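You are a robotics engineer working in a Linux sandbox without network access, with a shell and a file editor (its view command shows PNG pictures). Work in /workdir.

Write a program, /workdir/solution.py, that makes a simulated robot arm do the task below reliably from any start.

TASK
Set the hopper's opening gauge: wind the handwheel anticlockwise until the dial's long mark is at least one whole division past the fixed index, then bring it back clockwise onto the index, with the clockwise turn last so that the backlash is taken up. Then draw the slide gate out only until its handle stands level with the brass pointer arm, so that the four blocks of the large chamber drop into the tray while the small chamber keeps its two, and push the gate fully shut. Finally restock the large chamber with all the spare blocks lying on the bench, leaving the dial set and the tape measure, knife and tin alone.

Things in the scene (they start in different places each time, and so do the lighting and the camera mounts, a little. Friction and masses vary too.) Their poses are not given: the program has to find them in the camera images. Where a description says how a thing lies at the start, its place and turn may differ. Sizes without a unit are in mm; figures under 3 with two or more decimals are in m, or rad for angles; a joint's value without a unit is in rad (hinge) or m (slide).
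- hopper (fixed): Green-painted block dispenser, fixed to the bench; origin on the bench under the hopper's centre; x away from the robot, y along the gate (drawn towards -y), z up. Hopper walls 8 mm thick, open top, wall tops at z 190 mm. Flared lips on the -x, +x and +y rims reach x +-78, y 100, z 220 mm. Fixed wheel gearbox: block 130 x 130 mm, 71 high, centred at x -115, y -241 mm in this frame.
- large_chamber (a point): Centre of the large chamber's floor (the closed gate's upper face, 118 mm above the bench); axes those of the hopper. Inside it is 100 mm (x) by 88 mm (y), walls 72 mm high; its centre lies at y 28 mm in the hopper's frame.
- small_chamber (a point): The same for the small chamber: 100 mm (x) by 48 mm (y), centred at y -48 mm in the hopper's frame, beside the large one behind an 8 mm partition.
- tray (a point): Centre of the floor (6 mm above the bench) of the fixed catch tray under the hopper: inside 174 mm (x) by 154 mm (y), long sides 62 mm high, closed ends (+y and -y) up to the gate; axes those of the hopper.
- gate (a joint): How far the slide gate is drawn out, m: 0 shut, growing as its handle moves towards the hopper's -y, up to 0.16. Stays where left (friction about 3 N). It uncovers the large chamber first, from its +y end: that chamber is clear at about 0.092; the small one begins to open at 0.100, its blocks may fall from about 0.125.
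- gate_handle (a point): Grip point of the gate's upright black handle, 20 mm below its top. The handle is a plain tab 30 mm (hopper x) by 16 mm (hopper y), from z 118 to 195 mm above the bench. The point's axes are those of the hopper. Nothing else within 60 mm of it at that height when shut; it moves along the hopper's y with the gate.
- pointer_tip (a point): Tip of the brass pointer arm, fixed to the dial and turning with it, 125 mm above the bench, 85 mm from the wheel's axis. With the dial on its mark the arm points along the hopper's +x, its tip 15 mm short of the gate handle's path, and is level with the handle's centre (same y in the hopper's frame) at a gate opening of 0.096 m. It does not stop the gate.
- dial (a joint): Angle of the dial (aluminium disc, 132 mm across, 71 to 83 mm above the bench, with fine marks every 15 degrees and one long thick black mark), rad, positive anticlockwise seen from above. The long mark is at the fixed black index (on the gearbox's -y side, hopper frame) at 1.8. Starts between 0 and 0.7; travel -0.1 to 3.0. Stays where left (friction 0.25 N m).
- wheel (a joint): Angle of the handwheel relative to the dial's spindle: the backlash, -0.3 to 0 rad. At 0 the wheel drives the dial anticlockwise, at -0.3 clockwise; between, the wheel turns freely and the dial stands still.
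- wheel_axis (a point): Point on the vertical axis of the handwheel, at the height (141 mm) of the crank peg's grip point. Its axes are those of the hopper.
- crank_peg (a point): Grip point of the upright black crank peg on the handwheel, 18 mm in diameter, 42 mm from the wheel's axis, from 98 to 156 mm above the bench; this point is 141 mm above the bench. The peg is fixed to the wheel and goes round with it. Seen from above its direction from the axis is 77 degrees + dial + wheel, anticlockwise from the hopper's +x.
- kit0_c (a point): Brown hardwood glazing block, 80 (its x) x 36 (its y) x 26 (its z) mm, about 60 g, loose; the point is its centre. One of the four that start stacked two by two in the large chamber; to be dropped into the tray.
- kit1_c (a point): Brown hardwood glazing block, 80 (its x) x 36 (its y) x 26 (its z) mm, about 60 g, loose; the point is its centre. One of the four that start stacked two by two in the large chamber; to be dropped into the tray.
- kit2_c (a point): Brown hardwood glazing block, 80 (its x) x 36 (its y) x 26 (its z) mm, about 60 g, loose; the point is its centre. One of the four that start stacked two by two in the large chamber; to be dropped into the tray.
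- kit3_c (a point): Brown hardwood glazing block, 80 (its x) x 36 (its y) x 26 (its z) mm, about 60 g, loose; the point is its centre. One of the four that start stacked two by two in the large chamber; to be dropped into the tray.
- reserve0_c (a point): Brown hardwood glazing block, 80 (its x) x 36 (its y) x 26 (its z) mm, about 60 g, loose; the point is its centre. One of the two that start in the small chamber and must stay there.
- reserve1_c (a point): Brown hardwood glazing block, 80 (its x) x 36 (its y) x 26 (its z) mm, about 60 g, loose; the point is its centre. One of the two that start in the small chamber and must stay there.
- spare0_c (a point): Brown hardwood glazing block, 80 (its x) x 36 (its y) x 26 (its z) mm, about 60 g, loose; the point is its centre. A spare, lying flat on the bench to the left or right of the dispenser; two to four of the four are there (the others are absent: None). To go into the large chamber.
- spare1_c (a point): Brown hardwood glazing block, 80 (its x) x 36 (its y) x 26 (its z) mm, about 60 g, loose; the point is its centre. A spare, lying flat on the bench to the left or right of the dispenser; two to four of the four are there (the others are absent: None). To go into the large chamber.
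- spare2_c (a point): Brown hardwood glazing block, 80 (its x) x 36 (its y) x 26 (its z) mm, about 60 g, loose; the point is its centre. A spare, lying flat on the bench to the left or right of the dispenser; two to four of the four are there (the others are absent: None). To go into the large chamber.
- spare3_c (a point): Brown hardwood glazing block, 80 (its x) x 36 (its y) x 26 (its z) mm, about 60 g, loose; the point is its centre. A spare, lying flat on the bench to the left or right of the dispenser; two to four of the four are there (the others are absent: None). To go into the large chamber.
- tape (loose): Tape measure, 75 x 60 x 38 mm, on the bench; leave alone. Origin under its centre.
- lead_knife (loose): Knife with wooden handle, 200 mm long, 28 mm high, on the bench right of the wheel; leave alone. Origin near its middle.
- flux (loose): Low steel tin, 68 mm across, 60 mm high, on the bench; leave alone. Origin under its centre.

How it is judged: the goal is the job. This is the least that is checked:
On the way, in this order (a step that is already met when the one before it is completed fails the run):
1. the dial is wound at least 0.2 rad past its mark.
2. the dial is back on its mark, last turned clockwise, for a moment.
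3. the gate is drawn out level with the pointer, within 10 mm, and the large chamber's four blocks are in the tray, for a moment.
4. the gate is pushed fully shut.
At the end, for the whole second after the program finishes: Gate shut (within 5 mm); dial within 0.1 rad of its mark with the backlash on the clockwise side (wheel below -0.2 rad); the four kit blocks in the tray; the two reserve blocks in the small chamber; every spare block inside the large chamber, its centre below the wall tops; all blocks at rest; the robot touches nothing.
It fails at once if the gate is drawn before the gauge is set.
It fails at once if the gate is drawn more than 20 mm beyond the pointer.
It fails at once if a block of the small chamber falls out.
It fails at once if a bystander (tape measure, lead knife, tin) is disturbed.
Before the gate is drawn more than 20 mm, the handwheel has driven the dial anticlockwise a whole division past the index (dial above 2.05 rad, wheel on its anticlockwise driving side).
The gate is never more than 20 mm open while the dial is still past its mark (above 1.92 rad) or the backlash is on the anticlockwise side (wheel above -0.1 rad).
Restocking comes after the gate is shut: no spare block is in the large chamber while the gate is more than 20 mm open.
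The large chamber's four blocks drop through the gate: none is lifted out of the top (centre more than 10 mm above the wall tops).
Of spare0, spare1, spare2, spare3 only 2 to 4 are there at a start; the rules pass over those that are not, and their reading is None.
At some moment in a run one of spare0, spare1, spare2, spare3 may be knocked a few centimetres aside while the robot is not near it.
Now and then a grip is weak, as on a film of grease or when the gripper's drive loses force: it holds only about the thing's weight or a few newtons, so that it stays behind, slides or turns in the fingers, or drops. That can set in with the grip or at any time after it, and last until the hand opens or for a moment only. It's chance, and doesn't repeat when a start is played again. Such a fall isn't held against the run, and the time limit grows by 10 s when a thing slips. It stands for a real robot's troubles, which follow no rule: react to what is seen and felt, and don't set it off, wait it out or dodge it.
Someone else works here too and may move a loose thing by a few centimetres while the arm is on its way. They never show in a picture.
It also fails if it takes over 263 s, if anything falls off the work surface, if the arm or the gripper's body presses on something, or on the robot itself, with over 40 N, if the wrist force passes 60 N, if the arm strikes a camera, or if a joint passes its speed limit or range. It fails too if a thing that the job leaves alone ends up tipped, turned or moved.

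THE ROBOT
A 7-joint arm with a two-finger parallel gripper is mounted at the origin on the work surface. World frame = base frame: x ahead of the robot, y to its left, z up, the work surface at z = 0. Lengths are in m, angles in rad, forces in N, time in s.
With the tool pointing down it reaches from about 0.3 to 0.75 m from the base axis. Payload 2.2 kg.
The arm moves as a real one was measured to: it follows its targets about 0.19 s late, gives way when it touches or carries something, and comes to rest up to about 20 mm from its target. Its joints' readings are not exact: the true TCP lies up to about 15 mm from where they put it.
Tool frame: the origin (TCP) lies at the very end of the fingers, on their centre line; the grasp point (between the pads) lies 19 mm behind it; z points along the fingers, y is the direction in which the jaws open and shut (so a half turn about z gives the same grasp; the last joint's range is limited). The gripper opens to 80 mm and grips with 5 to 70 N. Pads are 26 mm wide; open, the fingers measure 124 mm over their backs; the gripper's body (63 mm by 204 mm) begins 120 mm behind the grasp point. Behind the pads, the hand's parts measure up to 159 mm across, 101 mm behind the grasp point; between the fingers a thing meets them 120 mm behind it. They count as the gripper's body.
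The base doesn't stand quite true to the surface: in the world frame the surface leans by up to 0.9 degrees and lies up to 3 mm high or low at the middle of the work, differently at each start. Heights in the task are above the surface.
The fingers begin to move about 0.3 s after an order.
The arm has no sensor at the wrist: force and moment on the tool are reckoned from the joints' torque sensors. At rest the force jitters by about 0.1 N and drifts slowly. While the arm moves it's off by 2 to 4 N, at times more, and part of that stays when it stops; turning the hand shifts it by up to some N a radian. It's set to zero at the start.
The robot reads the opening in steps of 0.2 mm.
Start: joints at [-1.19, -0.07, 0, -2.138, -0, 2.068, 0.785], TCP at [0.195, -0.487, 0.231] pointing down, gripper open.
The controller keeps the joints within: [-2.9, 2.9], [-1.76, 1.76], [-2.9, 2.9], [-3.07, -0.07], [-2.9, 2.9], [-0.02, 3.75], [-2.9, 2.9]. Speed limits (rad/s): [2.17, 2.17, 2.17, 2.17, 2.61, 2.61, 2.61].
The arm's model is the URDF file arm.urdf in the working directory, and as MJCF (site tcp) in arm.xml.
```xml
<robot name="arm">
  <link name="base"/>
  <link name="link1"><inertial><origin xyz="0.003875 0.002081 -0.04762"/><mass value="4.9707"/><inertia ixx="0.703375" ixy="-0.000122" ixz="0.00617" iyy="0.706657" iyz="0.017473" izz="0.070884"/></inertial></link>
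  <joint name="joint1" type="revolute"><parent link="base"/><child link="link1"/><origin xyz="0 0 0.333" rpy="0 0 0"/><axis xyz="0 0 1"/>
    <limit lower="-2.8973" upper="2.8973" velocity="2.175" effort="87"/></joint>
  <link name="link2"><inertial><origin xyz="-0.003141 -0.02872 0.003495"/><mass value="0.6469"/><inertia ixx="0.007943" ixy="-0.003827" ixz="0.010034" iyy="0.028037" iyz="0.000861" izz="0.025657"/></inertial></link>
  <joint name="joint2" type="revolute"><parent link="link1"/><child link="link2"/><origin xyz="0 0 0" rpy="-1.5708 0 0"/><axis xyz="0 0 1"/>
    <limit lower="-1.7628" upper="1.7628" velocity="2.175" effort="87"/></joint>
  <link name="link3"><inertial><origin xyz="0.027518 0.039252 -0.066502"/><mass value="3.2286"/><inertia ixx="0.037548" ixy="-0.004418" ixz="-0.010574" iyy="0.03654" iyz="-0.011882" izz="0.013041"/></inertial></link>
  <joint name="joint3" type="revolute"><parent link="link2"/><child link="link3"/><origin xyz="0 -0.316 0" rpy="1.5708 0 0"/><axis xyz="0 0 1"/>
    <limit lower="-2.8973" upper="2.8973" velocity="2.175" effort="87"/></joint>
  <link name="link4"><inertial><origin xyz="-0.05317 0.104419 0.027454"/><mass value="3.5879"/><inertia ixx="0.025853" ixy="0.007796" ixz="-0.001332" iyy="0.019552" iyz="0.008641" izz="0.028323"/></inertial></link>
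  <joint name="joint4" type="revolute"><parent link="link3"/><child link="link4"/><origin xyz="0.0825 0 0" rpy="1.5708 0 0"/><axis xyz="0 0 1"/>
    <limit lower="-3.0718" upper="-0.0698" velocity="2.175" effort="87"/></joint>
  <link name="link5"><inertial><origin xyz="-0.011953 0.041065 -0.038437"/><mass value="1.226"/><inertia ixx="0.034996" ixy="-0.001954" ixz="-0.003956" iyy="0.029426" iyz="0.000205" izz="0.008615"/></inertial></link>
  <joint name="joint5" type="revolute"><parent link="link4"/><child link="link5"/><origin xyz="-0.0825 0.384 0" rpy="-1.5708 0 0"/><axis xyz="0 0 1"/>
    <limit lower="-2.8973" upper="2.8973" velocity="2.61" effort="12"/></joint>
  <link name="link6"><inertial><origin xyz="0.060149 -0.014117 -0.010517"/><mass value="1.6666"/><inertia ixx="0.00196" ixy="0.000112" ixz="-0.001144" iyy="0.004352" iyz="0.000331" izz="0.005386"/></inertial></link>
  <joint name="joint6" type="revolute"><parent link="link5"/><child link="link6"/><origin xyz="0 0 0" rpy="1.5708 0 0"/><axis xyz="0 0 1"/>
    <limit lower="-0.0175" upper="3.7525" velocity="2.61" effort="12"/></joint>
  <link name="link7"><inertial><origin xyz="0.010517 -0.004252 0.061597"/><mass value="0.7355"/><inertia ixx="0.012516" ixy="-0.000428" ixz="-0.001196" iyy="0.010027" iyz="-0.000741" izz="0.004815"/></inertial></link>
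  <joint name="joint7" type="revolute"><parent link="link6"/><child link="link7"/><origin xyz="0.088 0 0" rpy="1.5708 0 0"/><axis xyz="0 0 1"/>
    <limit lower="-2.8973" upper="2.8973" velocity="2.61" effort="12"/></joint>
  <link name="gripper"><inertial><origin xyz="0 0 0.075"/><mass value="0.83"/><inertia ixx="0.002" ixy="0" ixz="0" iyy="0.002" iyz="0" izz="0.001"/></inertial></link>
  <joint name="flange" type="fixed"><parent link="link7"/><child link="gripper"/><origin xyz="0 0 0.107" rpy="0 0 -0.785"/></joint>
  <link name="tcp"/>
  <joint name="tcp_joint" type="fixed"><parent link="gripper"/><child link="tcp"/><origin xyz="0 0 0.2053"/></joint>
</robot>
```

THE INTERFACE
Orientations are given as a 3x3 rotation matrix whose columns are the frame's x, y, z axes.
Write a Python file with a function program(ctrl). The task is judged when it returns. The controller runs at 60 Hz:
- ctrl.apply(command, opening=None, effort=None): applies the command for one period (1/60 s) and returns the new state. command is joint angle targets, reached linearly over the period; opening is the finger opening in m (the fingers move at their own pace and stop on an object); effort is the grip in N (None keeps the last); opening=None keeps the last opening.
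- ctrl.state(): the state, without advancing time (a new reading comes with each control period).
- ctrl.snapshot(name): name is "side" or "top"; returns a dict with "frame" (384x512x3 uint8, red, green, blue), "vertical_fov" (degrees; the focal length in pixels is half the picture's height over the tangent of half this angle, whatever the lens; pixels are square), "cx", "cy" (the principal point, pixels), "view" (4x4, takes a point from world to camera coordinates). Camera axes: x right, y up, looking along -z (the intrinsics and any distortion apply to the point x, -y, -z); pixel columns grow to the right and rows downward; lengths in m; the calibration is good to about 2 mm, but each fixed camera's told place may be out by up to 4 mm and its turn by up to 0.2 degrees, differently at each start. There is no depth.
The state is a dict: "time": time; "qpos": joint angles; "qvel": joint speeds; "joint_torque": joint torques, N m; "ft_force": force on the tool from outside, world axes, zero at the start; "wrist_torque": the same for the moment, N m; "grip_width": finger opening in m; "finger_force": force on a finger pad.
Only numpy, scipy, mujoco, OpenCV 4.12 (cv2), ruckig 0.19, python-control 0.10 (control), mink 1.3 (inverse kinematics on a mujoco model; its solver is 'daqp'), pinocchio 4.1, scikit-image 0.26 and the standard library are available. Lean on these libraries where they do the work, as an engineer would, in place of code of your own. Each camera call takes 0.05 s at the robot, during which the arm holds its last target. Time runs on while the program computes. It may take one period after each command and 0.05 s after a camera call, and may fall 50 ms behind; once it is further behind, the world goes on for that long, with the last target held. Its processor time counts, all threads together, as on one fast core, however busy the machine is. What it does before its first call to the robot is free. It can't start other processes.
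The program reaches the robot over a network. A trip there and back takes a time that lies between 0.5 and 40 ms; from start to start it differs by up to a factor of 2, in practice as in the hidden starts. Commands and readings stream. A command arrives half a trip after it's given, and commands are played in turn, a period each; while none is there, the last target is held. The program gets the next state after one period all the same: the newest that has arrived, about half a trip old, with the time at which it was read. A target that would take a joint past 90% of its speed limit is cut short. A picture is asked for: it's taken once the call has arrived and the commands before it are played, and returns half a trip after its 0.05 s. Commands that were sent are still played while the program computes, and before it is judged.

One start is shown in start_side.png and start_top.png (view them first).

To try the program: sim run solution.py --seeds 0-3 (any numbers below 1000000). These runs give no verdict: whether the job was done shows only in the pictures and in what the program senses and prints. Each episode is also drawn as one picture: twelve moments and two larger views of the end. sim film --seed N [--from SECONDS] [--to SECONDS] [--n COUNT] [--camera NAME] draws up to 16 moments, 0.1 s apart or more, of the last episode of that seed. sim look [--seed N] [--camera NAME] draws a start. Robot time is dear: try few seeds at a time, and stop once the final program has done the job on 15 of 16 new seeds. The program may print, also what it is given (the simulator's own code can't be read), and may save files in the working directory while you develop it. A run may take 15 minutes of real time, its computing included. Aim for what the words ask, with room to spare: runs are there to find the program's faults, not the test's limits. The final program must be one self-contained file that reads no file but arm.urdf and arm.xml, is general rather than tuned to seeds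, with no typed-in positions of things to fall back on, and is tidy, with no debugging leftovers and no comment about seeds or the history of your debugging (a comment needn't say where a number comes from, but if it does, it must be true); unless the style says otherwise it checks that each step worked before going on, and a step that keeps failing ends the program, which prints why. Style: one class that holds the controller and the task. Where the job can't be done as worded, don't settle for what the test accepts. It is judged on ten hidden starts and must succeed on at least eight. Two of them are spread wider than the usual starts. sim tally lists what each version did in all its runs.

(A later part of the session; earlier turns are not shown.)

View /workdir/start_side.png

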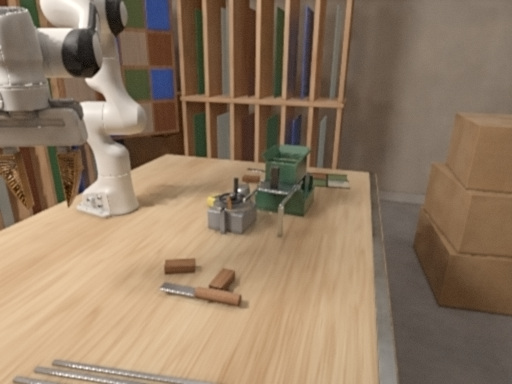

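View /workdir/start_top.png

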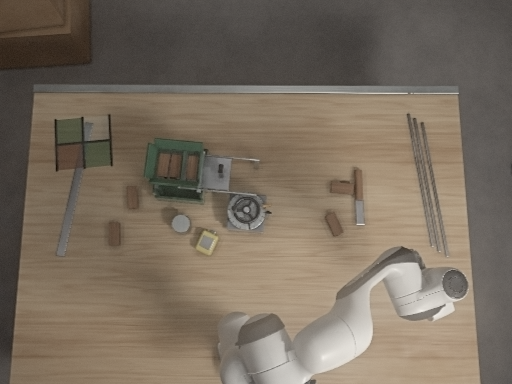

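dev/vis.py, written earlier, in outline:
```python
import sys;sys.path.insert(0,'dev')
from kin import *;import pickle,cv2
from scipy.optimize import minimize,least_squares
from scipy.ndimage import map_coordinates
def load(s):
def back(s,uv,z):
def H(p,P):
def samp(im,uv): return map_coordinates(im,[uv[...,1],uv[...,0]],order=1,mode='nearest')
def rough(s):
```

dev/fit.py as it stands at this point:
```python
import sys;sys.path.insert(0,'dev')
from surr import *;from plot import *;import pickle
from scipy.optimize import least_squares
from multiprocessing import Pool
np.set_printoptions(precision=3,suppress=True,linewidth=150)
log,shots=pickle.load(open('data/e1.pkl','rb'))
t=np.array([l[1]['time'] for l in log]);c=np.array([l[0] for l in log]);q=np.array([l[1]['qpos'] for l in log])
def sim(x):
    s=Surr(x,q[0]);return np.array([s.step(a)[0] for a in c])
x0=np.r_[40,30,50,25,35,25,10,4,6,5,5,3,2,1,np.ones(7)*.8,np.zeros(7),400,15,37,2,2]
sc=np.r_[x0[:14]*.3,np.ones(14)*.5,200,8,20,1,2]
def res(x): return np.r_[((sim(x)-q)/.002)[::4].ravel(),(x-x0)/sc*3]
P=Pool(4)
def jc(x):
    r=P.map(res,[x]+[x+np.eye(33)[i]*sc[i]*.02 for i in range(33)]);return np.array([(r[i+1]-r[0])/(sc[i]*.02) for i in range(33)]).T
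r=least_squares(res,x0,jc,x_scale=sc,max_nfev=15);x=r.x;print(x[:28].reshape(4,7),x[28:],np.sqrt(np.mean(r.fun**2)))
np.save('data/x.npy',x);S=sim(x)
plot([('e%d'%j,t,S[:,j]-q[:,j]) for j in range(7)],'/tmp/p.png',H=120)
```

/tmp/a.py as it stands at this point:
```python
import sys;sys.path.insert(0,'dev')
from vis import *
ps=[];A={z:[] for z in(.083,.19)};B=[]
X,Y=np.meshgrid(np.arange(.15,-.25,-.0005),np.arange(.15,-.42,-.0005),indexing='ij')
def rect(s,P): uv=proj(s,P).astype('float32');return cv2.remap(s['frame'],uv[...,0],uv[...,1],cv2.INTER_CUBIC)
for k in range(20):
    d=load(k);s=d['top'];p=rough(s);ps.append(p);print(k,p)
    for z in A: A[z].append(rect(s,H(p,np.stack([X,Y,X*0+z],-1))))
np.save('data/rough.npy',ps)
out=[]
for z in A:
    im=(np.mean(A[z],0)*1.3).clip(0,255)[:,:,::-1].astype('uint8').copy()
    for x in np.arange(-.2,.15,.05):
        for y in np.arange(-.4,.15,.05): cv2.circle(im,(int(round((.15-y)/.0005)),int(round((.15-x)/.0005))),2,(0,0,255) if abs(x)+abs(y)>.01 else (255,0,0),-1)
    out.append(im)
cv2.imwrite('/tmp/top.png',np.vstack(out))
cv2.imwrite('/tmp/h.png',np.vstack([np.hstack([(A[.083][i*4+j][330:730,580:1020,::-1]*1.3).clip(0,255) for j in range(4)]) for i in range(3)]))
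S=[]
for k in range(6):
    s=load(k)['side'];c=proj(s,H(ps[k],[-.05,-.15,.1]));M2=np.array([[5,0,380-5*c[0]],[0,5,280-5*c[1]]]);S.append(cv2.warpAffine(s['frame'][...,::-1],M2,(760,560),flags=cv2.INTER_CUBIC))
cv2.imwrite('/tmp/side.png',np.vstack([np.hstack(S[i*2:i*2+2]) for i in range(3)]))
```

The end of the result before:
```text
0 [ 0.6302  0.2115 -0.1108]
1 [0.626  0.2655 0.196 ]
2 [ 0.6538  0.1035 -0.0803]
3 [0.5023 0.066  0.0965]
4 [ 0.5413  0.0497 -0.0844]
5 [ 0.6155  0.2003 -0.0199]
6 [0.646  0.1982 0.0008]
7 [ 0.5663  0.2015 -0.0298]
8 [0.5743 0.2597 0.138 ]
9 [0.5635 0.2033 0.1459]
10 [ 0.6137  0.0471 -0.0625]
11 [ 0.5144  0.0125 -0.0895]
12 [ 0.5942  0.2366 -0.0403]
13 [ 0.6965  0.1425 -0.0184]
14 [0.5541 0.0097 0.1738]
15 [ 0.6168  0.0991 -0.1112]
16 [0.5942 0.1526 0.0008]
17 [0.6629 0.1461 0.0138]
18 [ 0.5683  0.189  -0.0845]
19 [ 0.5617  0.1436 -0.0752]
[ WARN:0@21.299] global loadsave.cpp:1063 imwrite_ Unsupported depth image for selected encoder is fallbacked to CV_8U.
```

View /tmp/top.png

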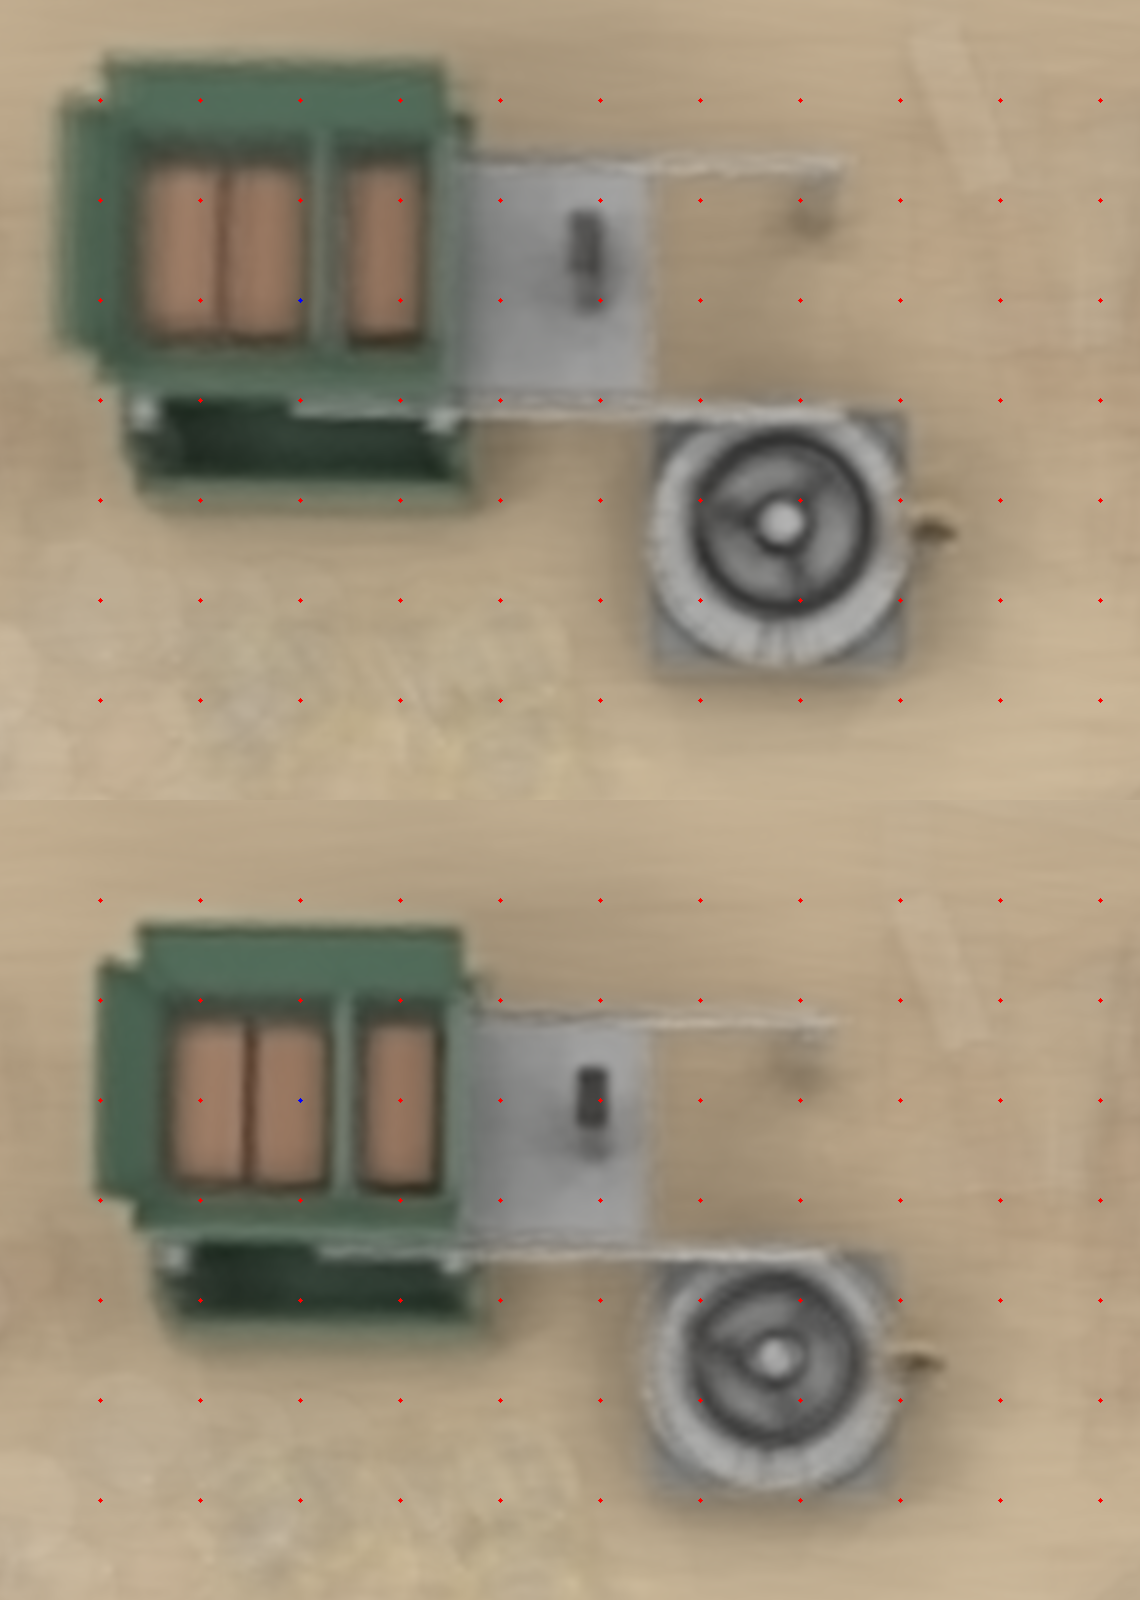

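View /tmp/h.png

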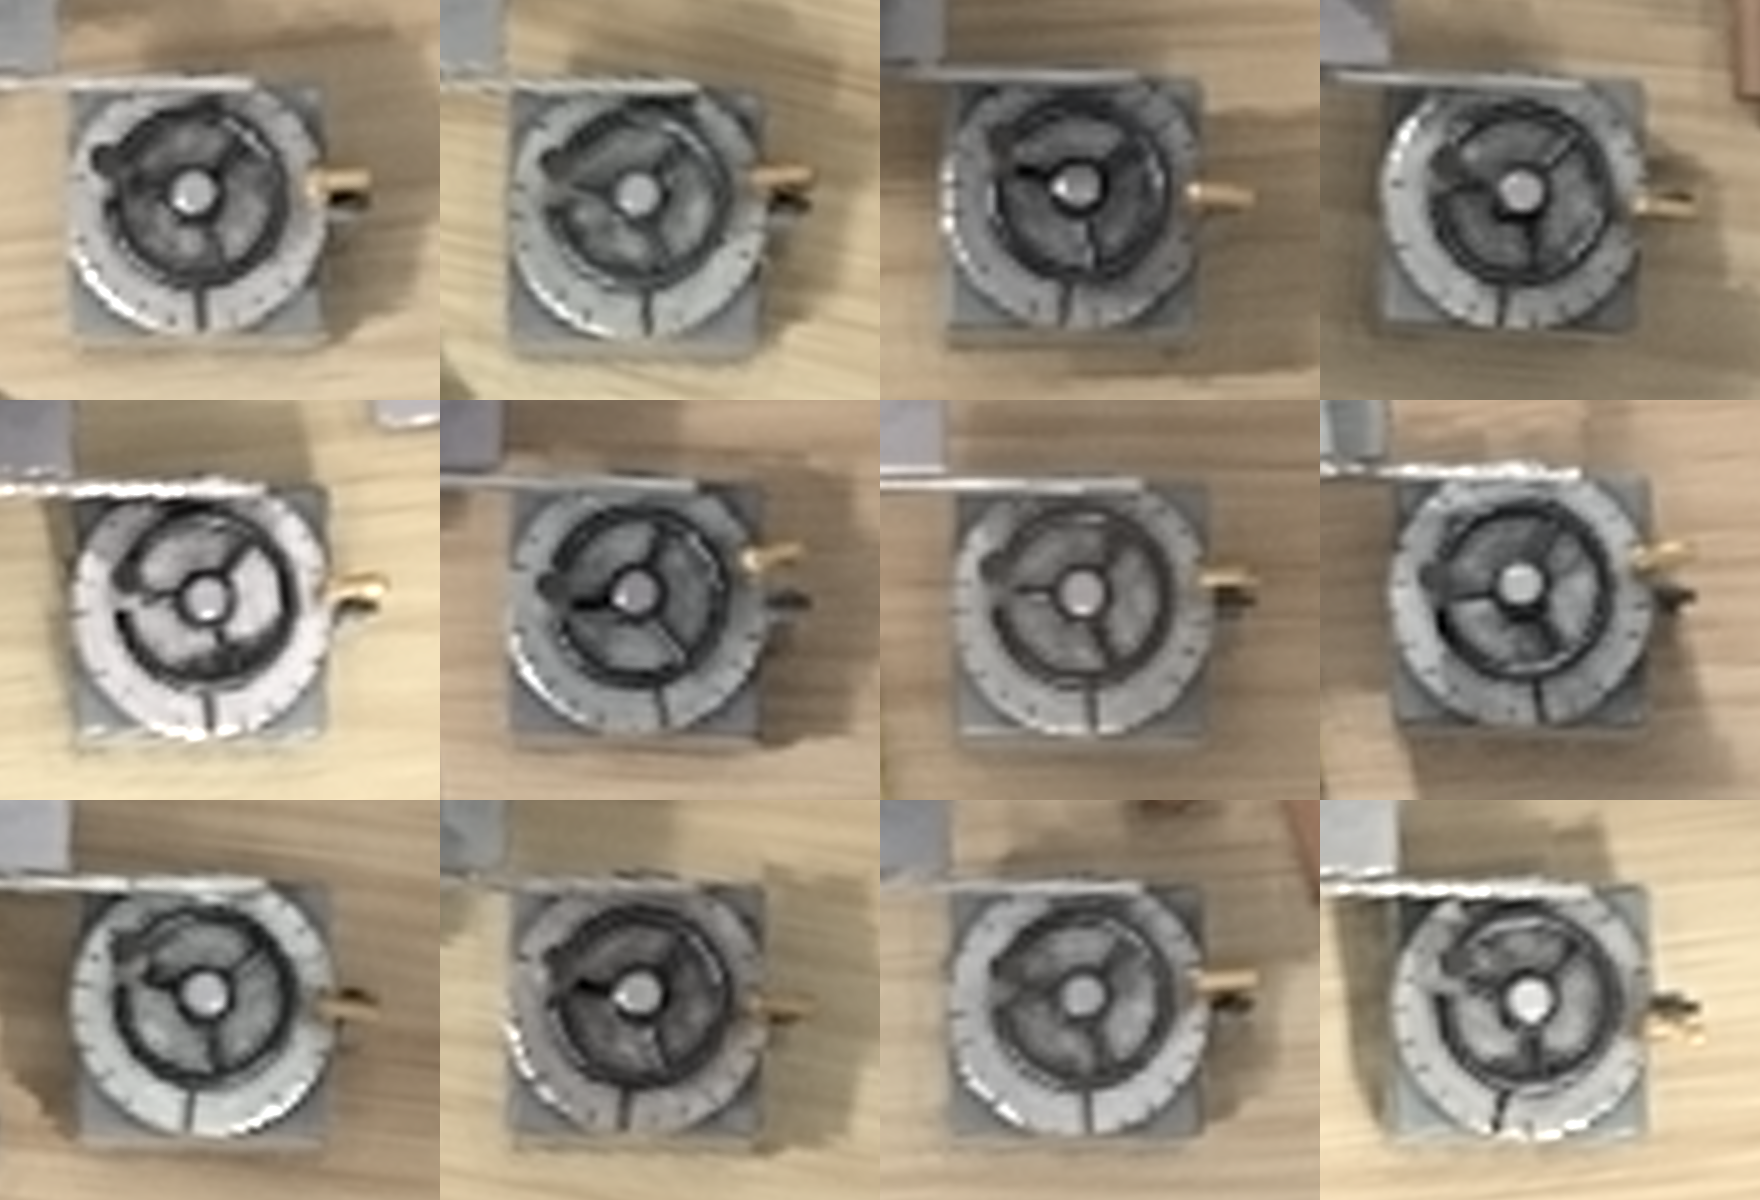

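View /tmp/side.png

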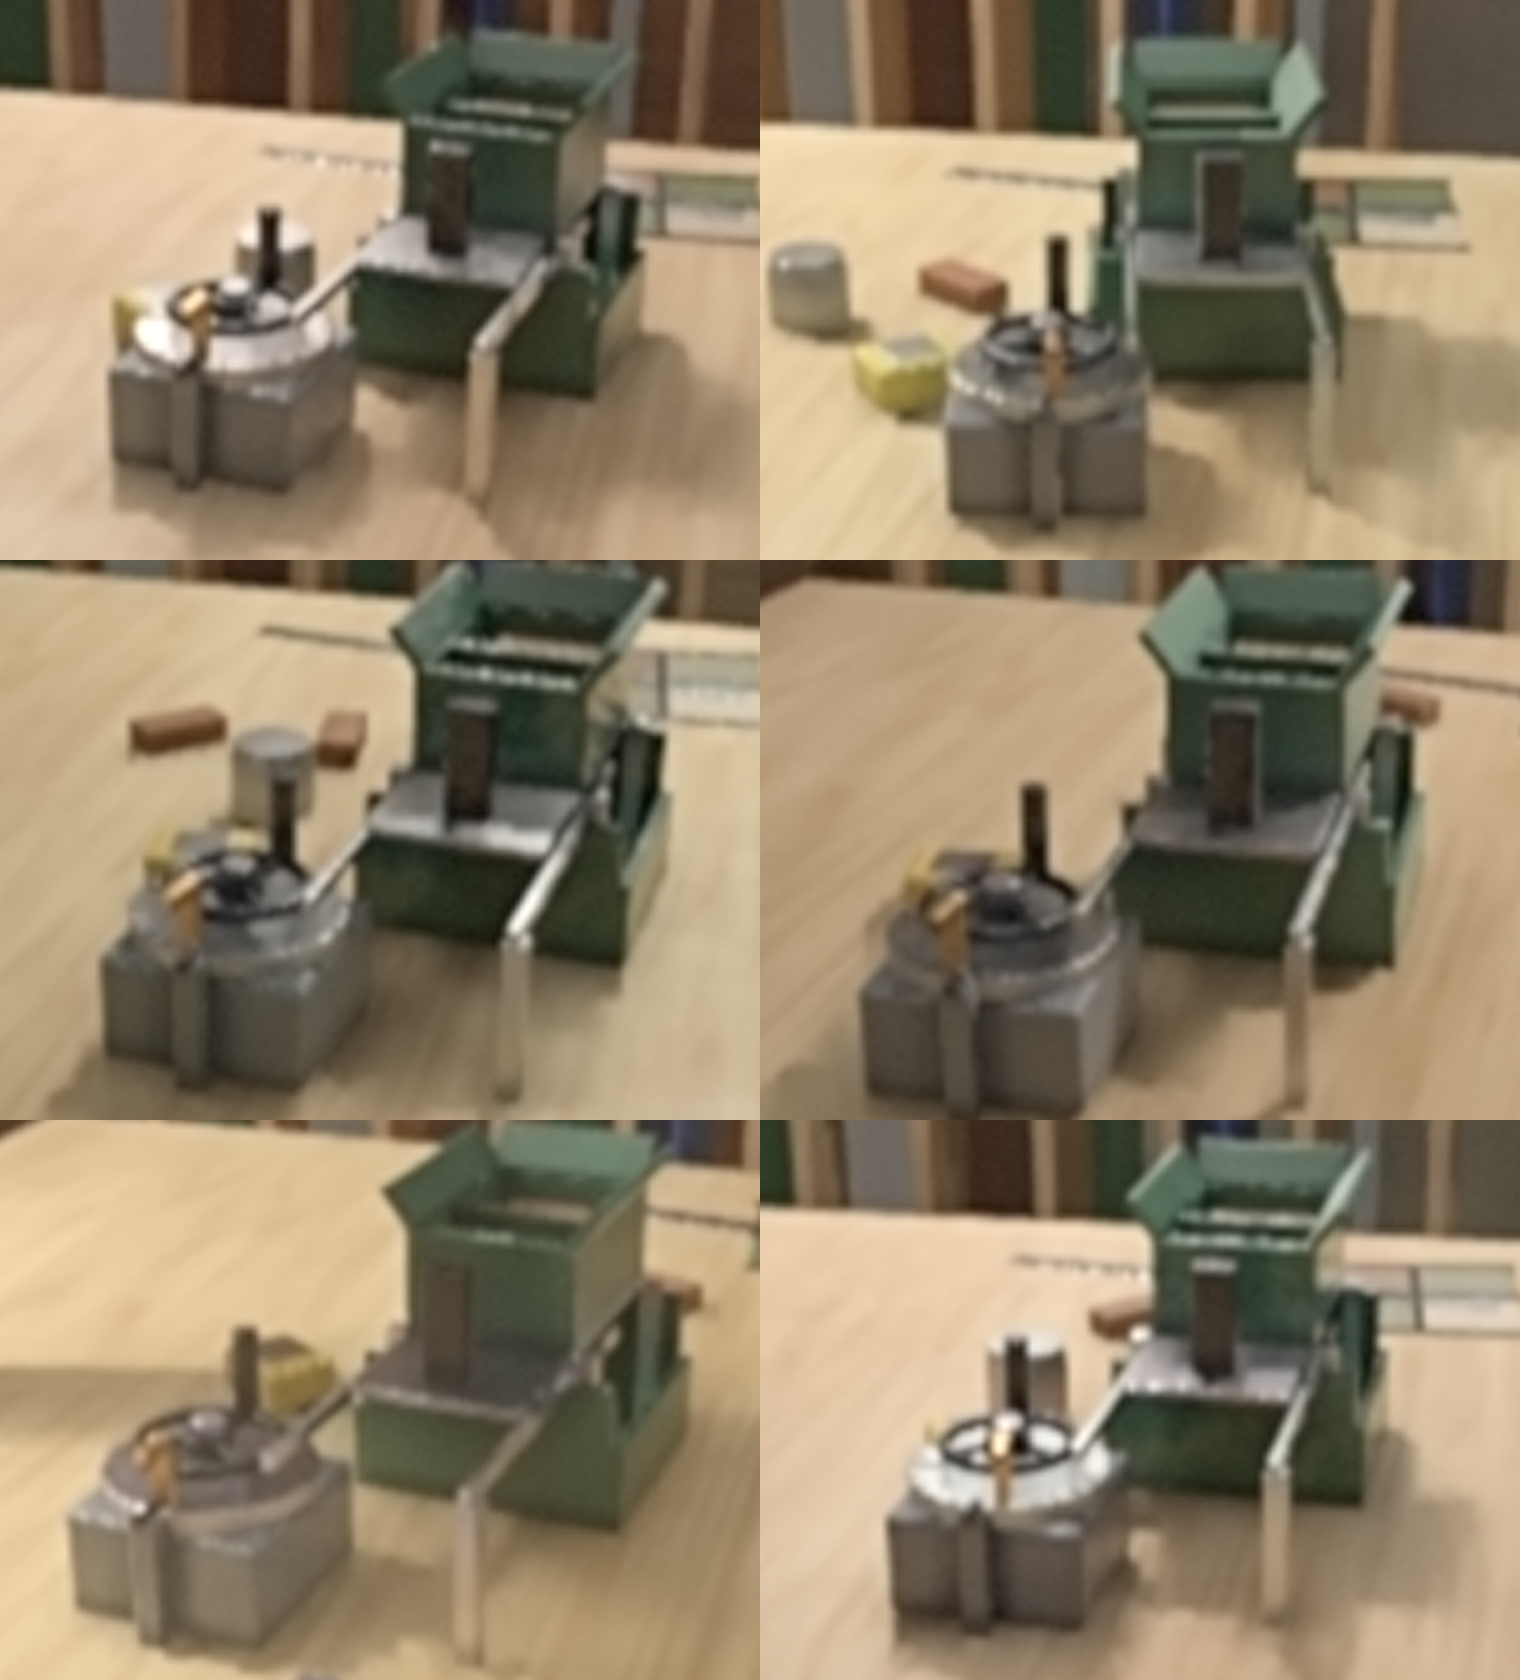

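```bash
cd /workdir; cat > /tmp/a.py <<'E'
import sys;sys.path.insert(0,'dev')
from vis import *
log,shots=pickle.load(open('data/e2_2.pkl','rb'))
out=[]
Z,Y=np.meshgrid(np.arange(-.24,.02,.0004),np.arange(-.12,.12,.0004),indexing='ij')
l1,s1=pickle.load(open('data/e1.pkl','rb'))
for (s,im),x in ((shots[2],1),(shots[3],1),(s1[2],1)):
    p,R=fk(s['qpos']);c=im['side'][0];cam=np.linalg.inv(c['view'])[:3,3];x=.013*np.sign((cam-p)@R[:,0]);print(s['grip_width'],R.T@(cam-p))
    uv=proj(c,p+np.stack([x+0*Y,Y,Z],-1)@R.T).astype('float32');a=np.mean([x['frame'] for x in im['side']],0).astype('float32')
    b=cv2.remap(a,uv[...,0],uv[...,1],cv2.INTER_CUBIC)[...,::-1].clip(0,255).astype('uint8').copy()
    b[::50,::50]=b[1::50,::50]=b[::50,1::50]=(0,0,255);out.append(b)
cv2.imwrite('/tmp/h.png',np.hstack(out))
rows=[]
for k in (0,4,7,8,10,1):
    s=load(k)['top'];f=s['frame'][100:280,50:440];m=np.median(f.reshape(-1,3),0);n=f/m;print(m)
    g=cv2.GaussianBlur(n,(0,0),.7);Yl=g.mean(2)
    rows.append(np.hstack([f[...,::-1]]+[np.repeat((128+x*400)[...,None],3,2) for x in (g[...,0]-g[...,1],(g[...,2]-g[...,1])/Yl,(g[...,0]-g[...,1])/Yl)]))
cv2.imwrite('/tmp/top.png',np.vstack(rows).clip(0,255).astype('uint8'))
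E
python /tmp/a.py
```

View /tmp/h.png

View /tmp/top.png

```text
0.080036 [-0.5737  0.0896 -0.4327]
0.040018 [-0.5737  0.0896 -0.4327]
0.005235999999999999 [-0.6517  0.056  -0.3208]
[152.5  137.5  115.25]
[146.  132.5 109. ]
[149.5  131.25 110.75]
[144.75 130.5  110.  ]
[143.   128.25 108.  ]
[147.5 135.  110.5]
```

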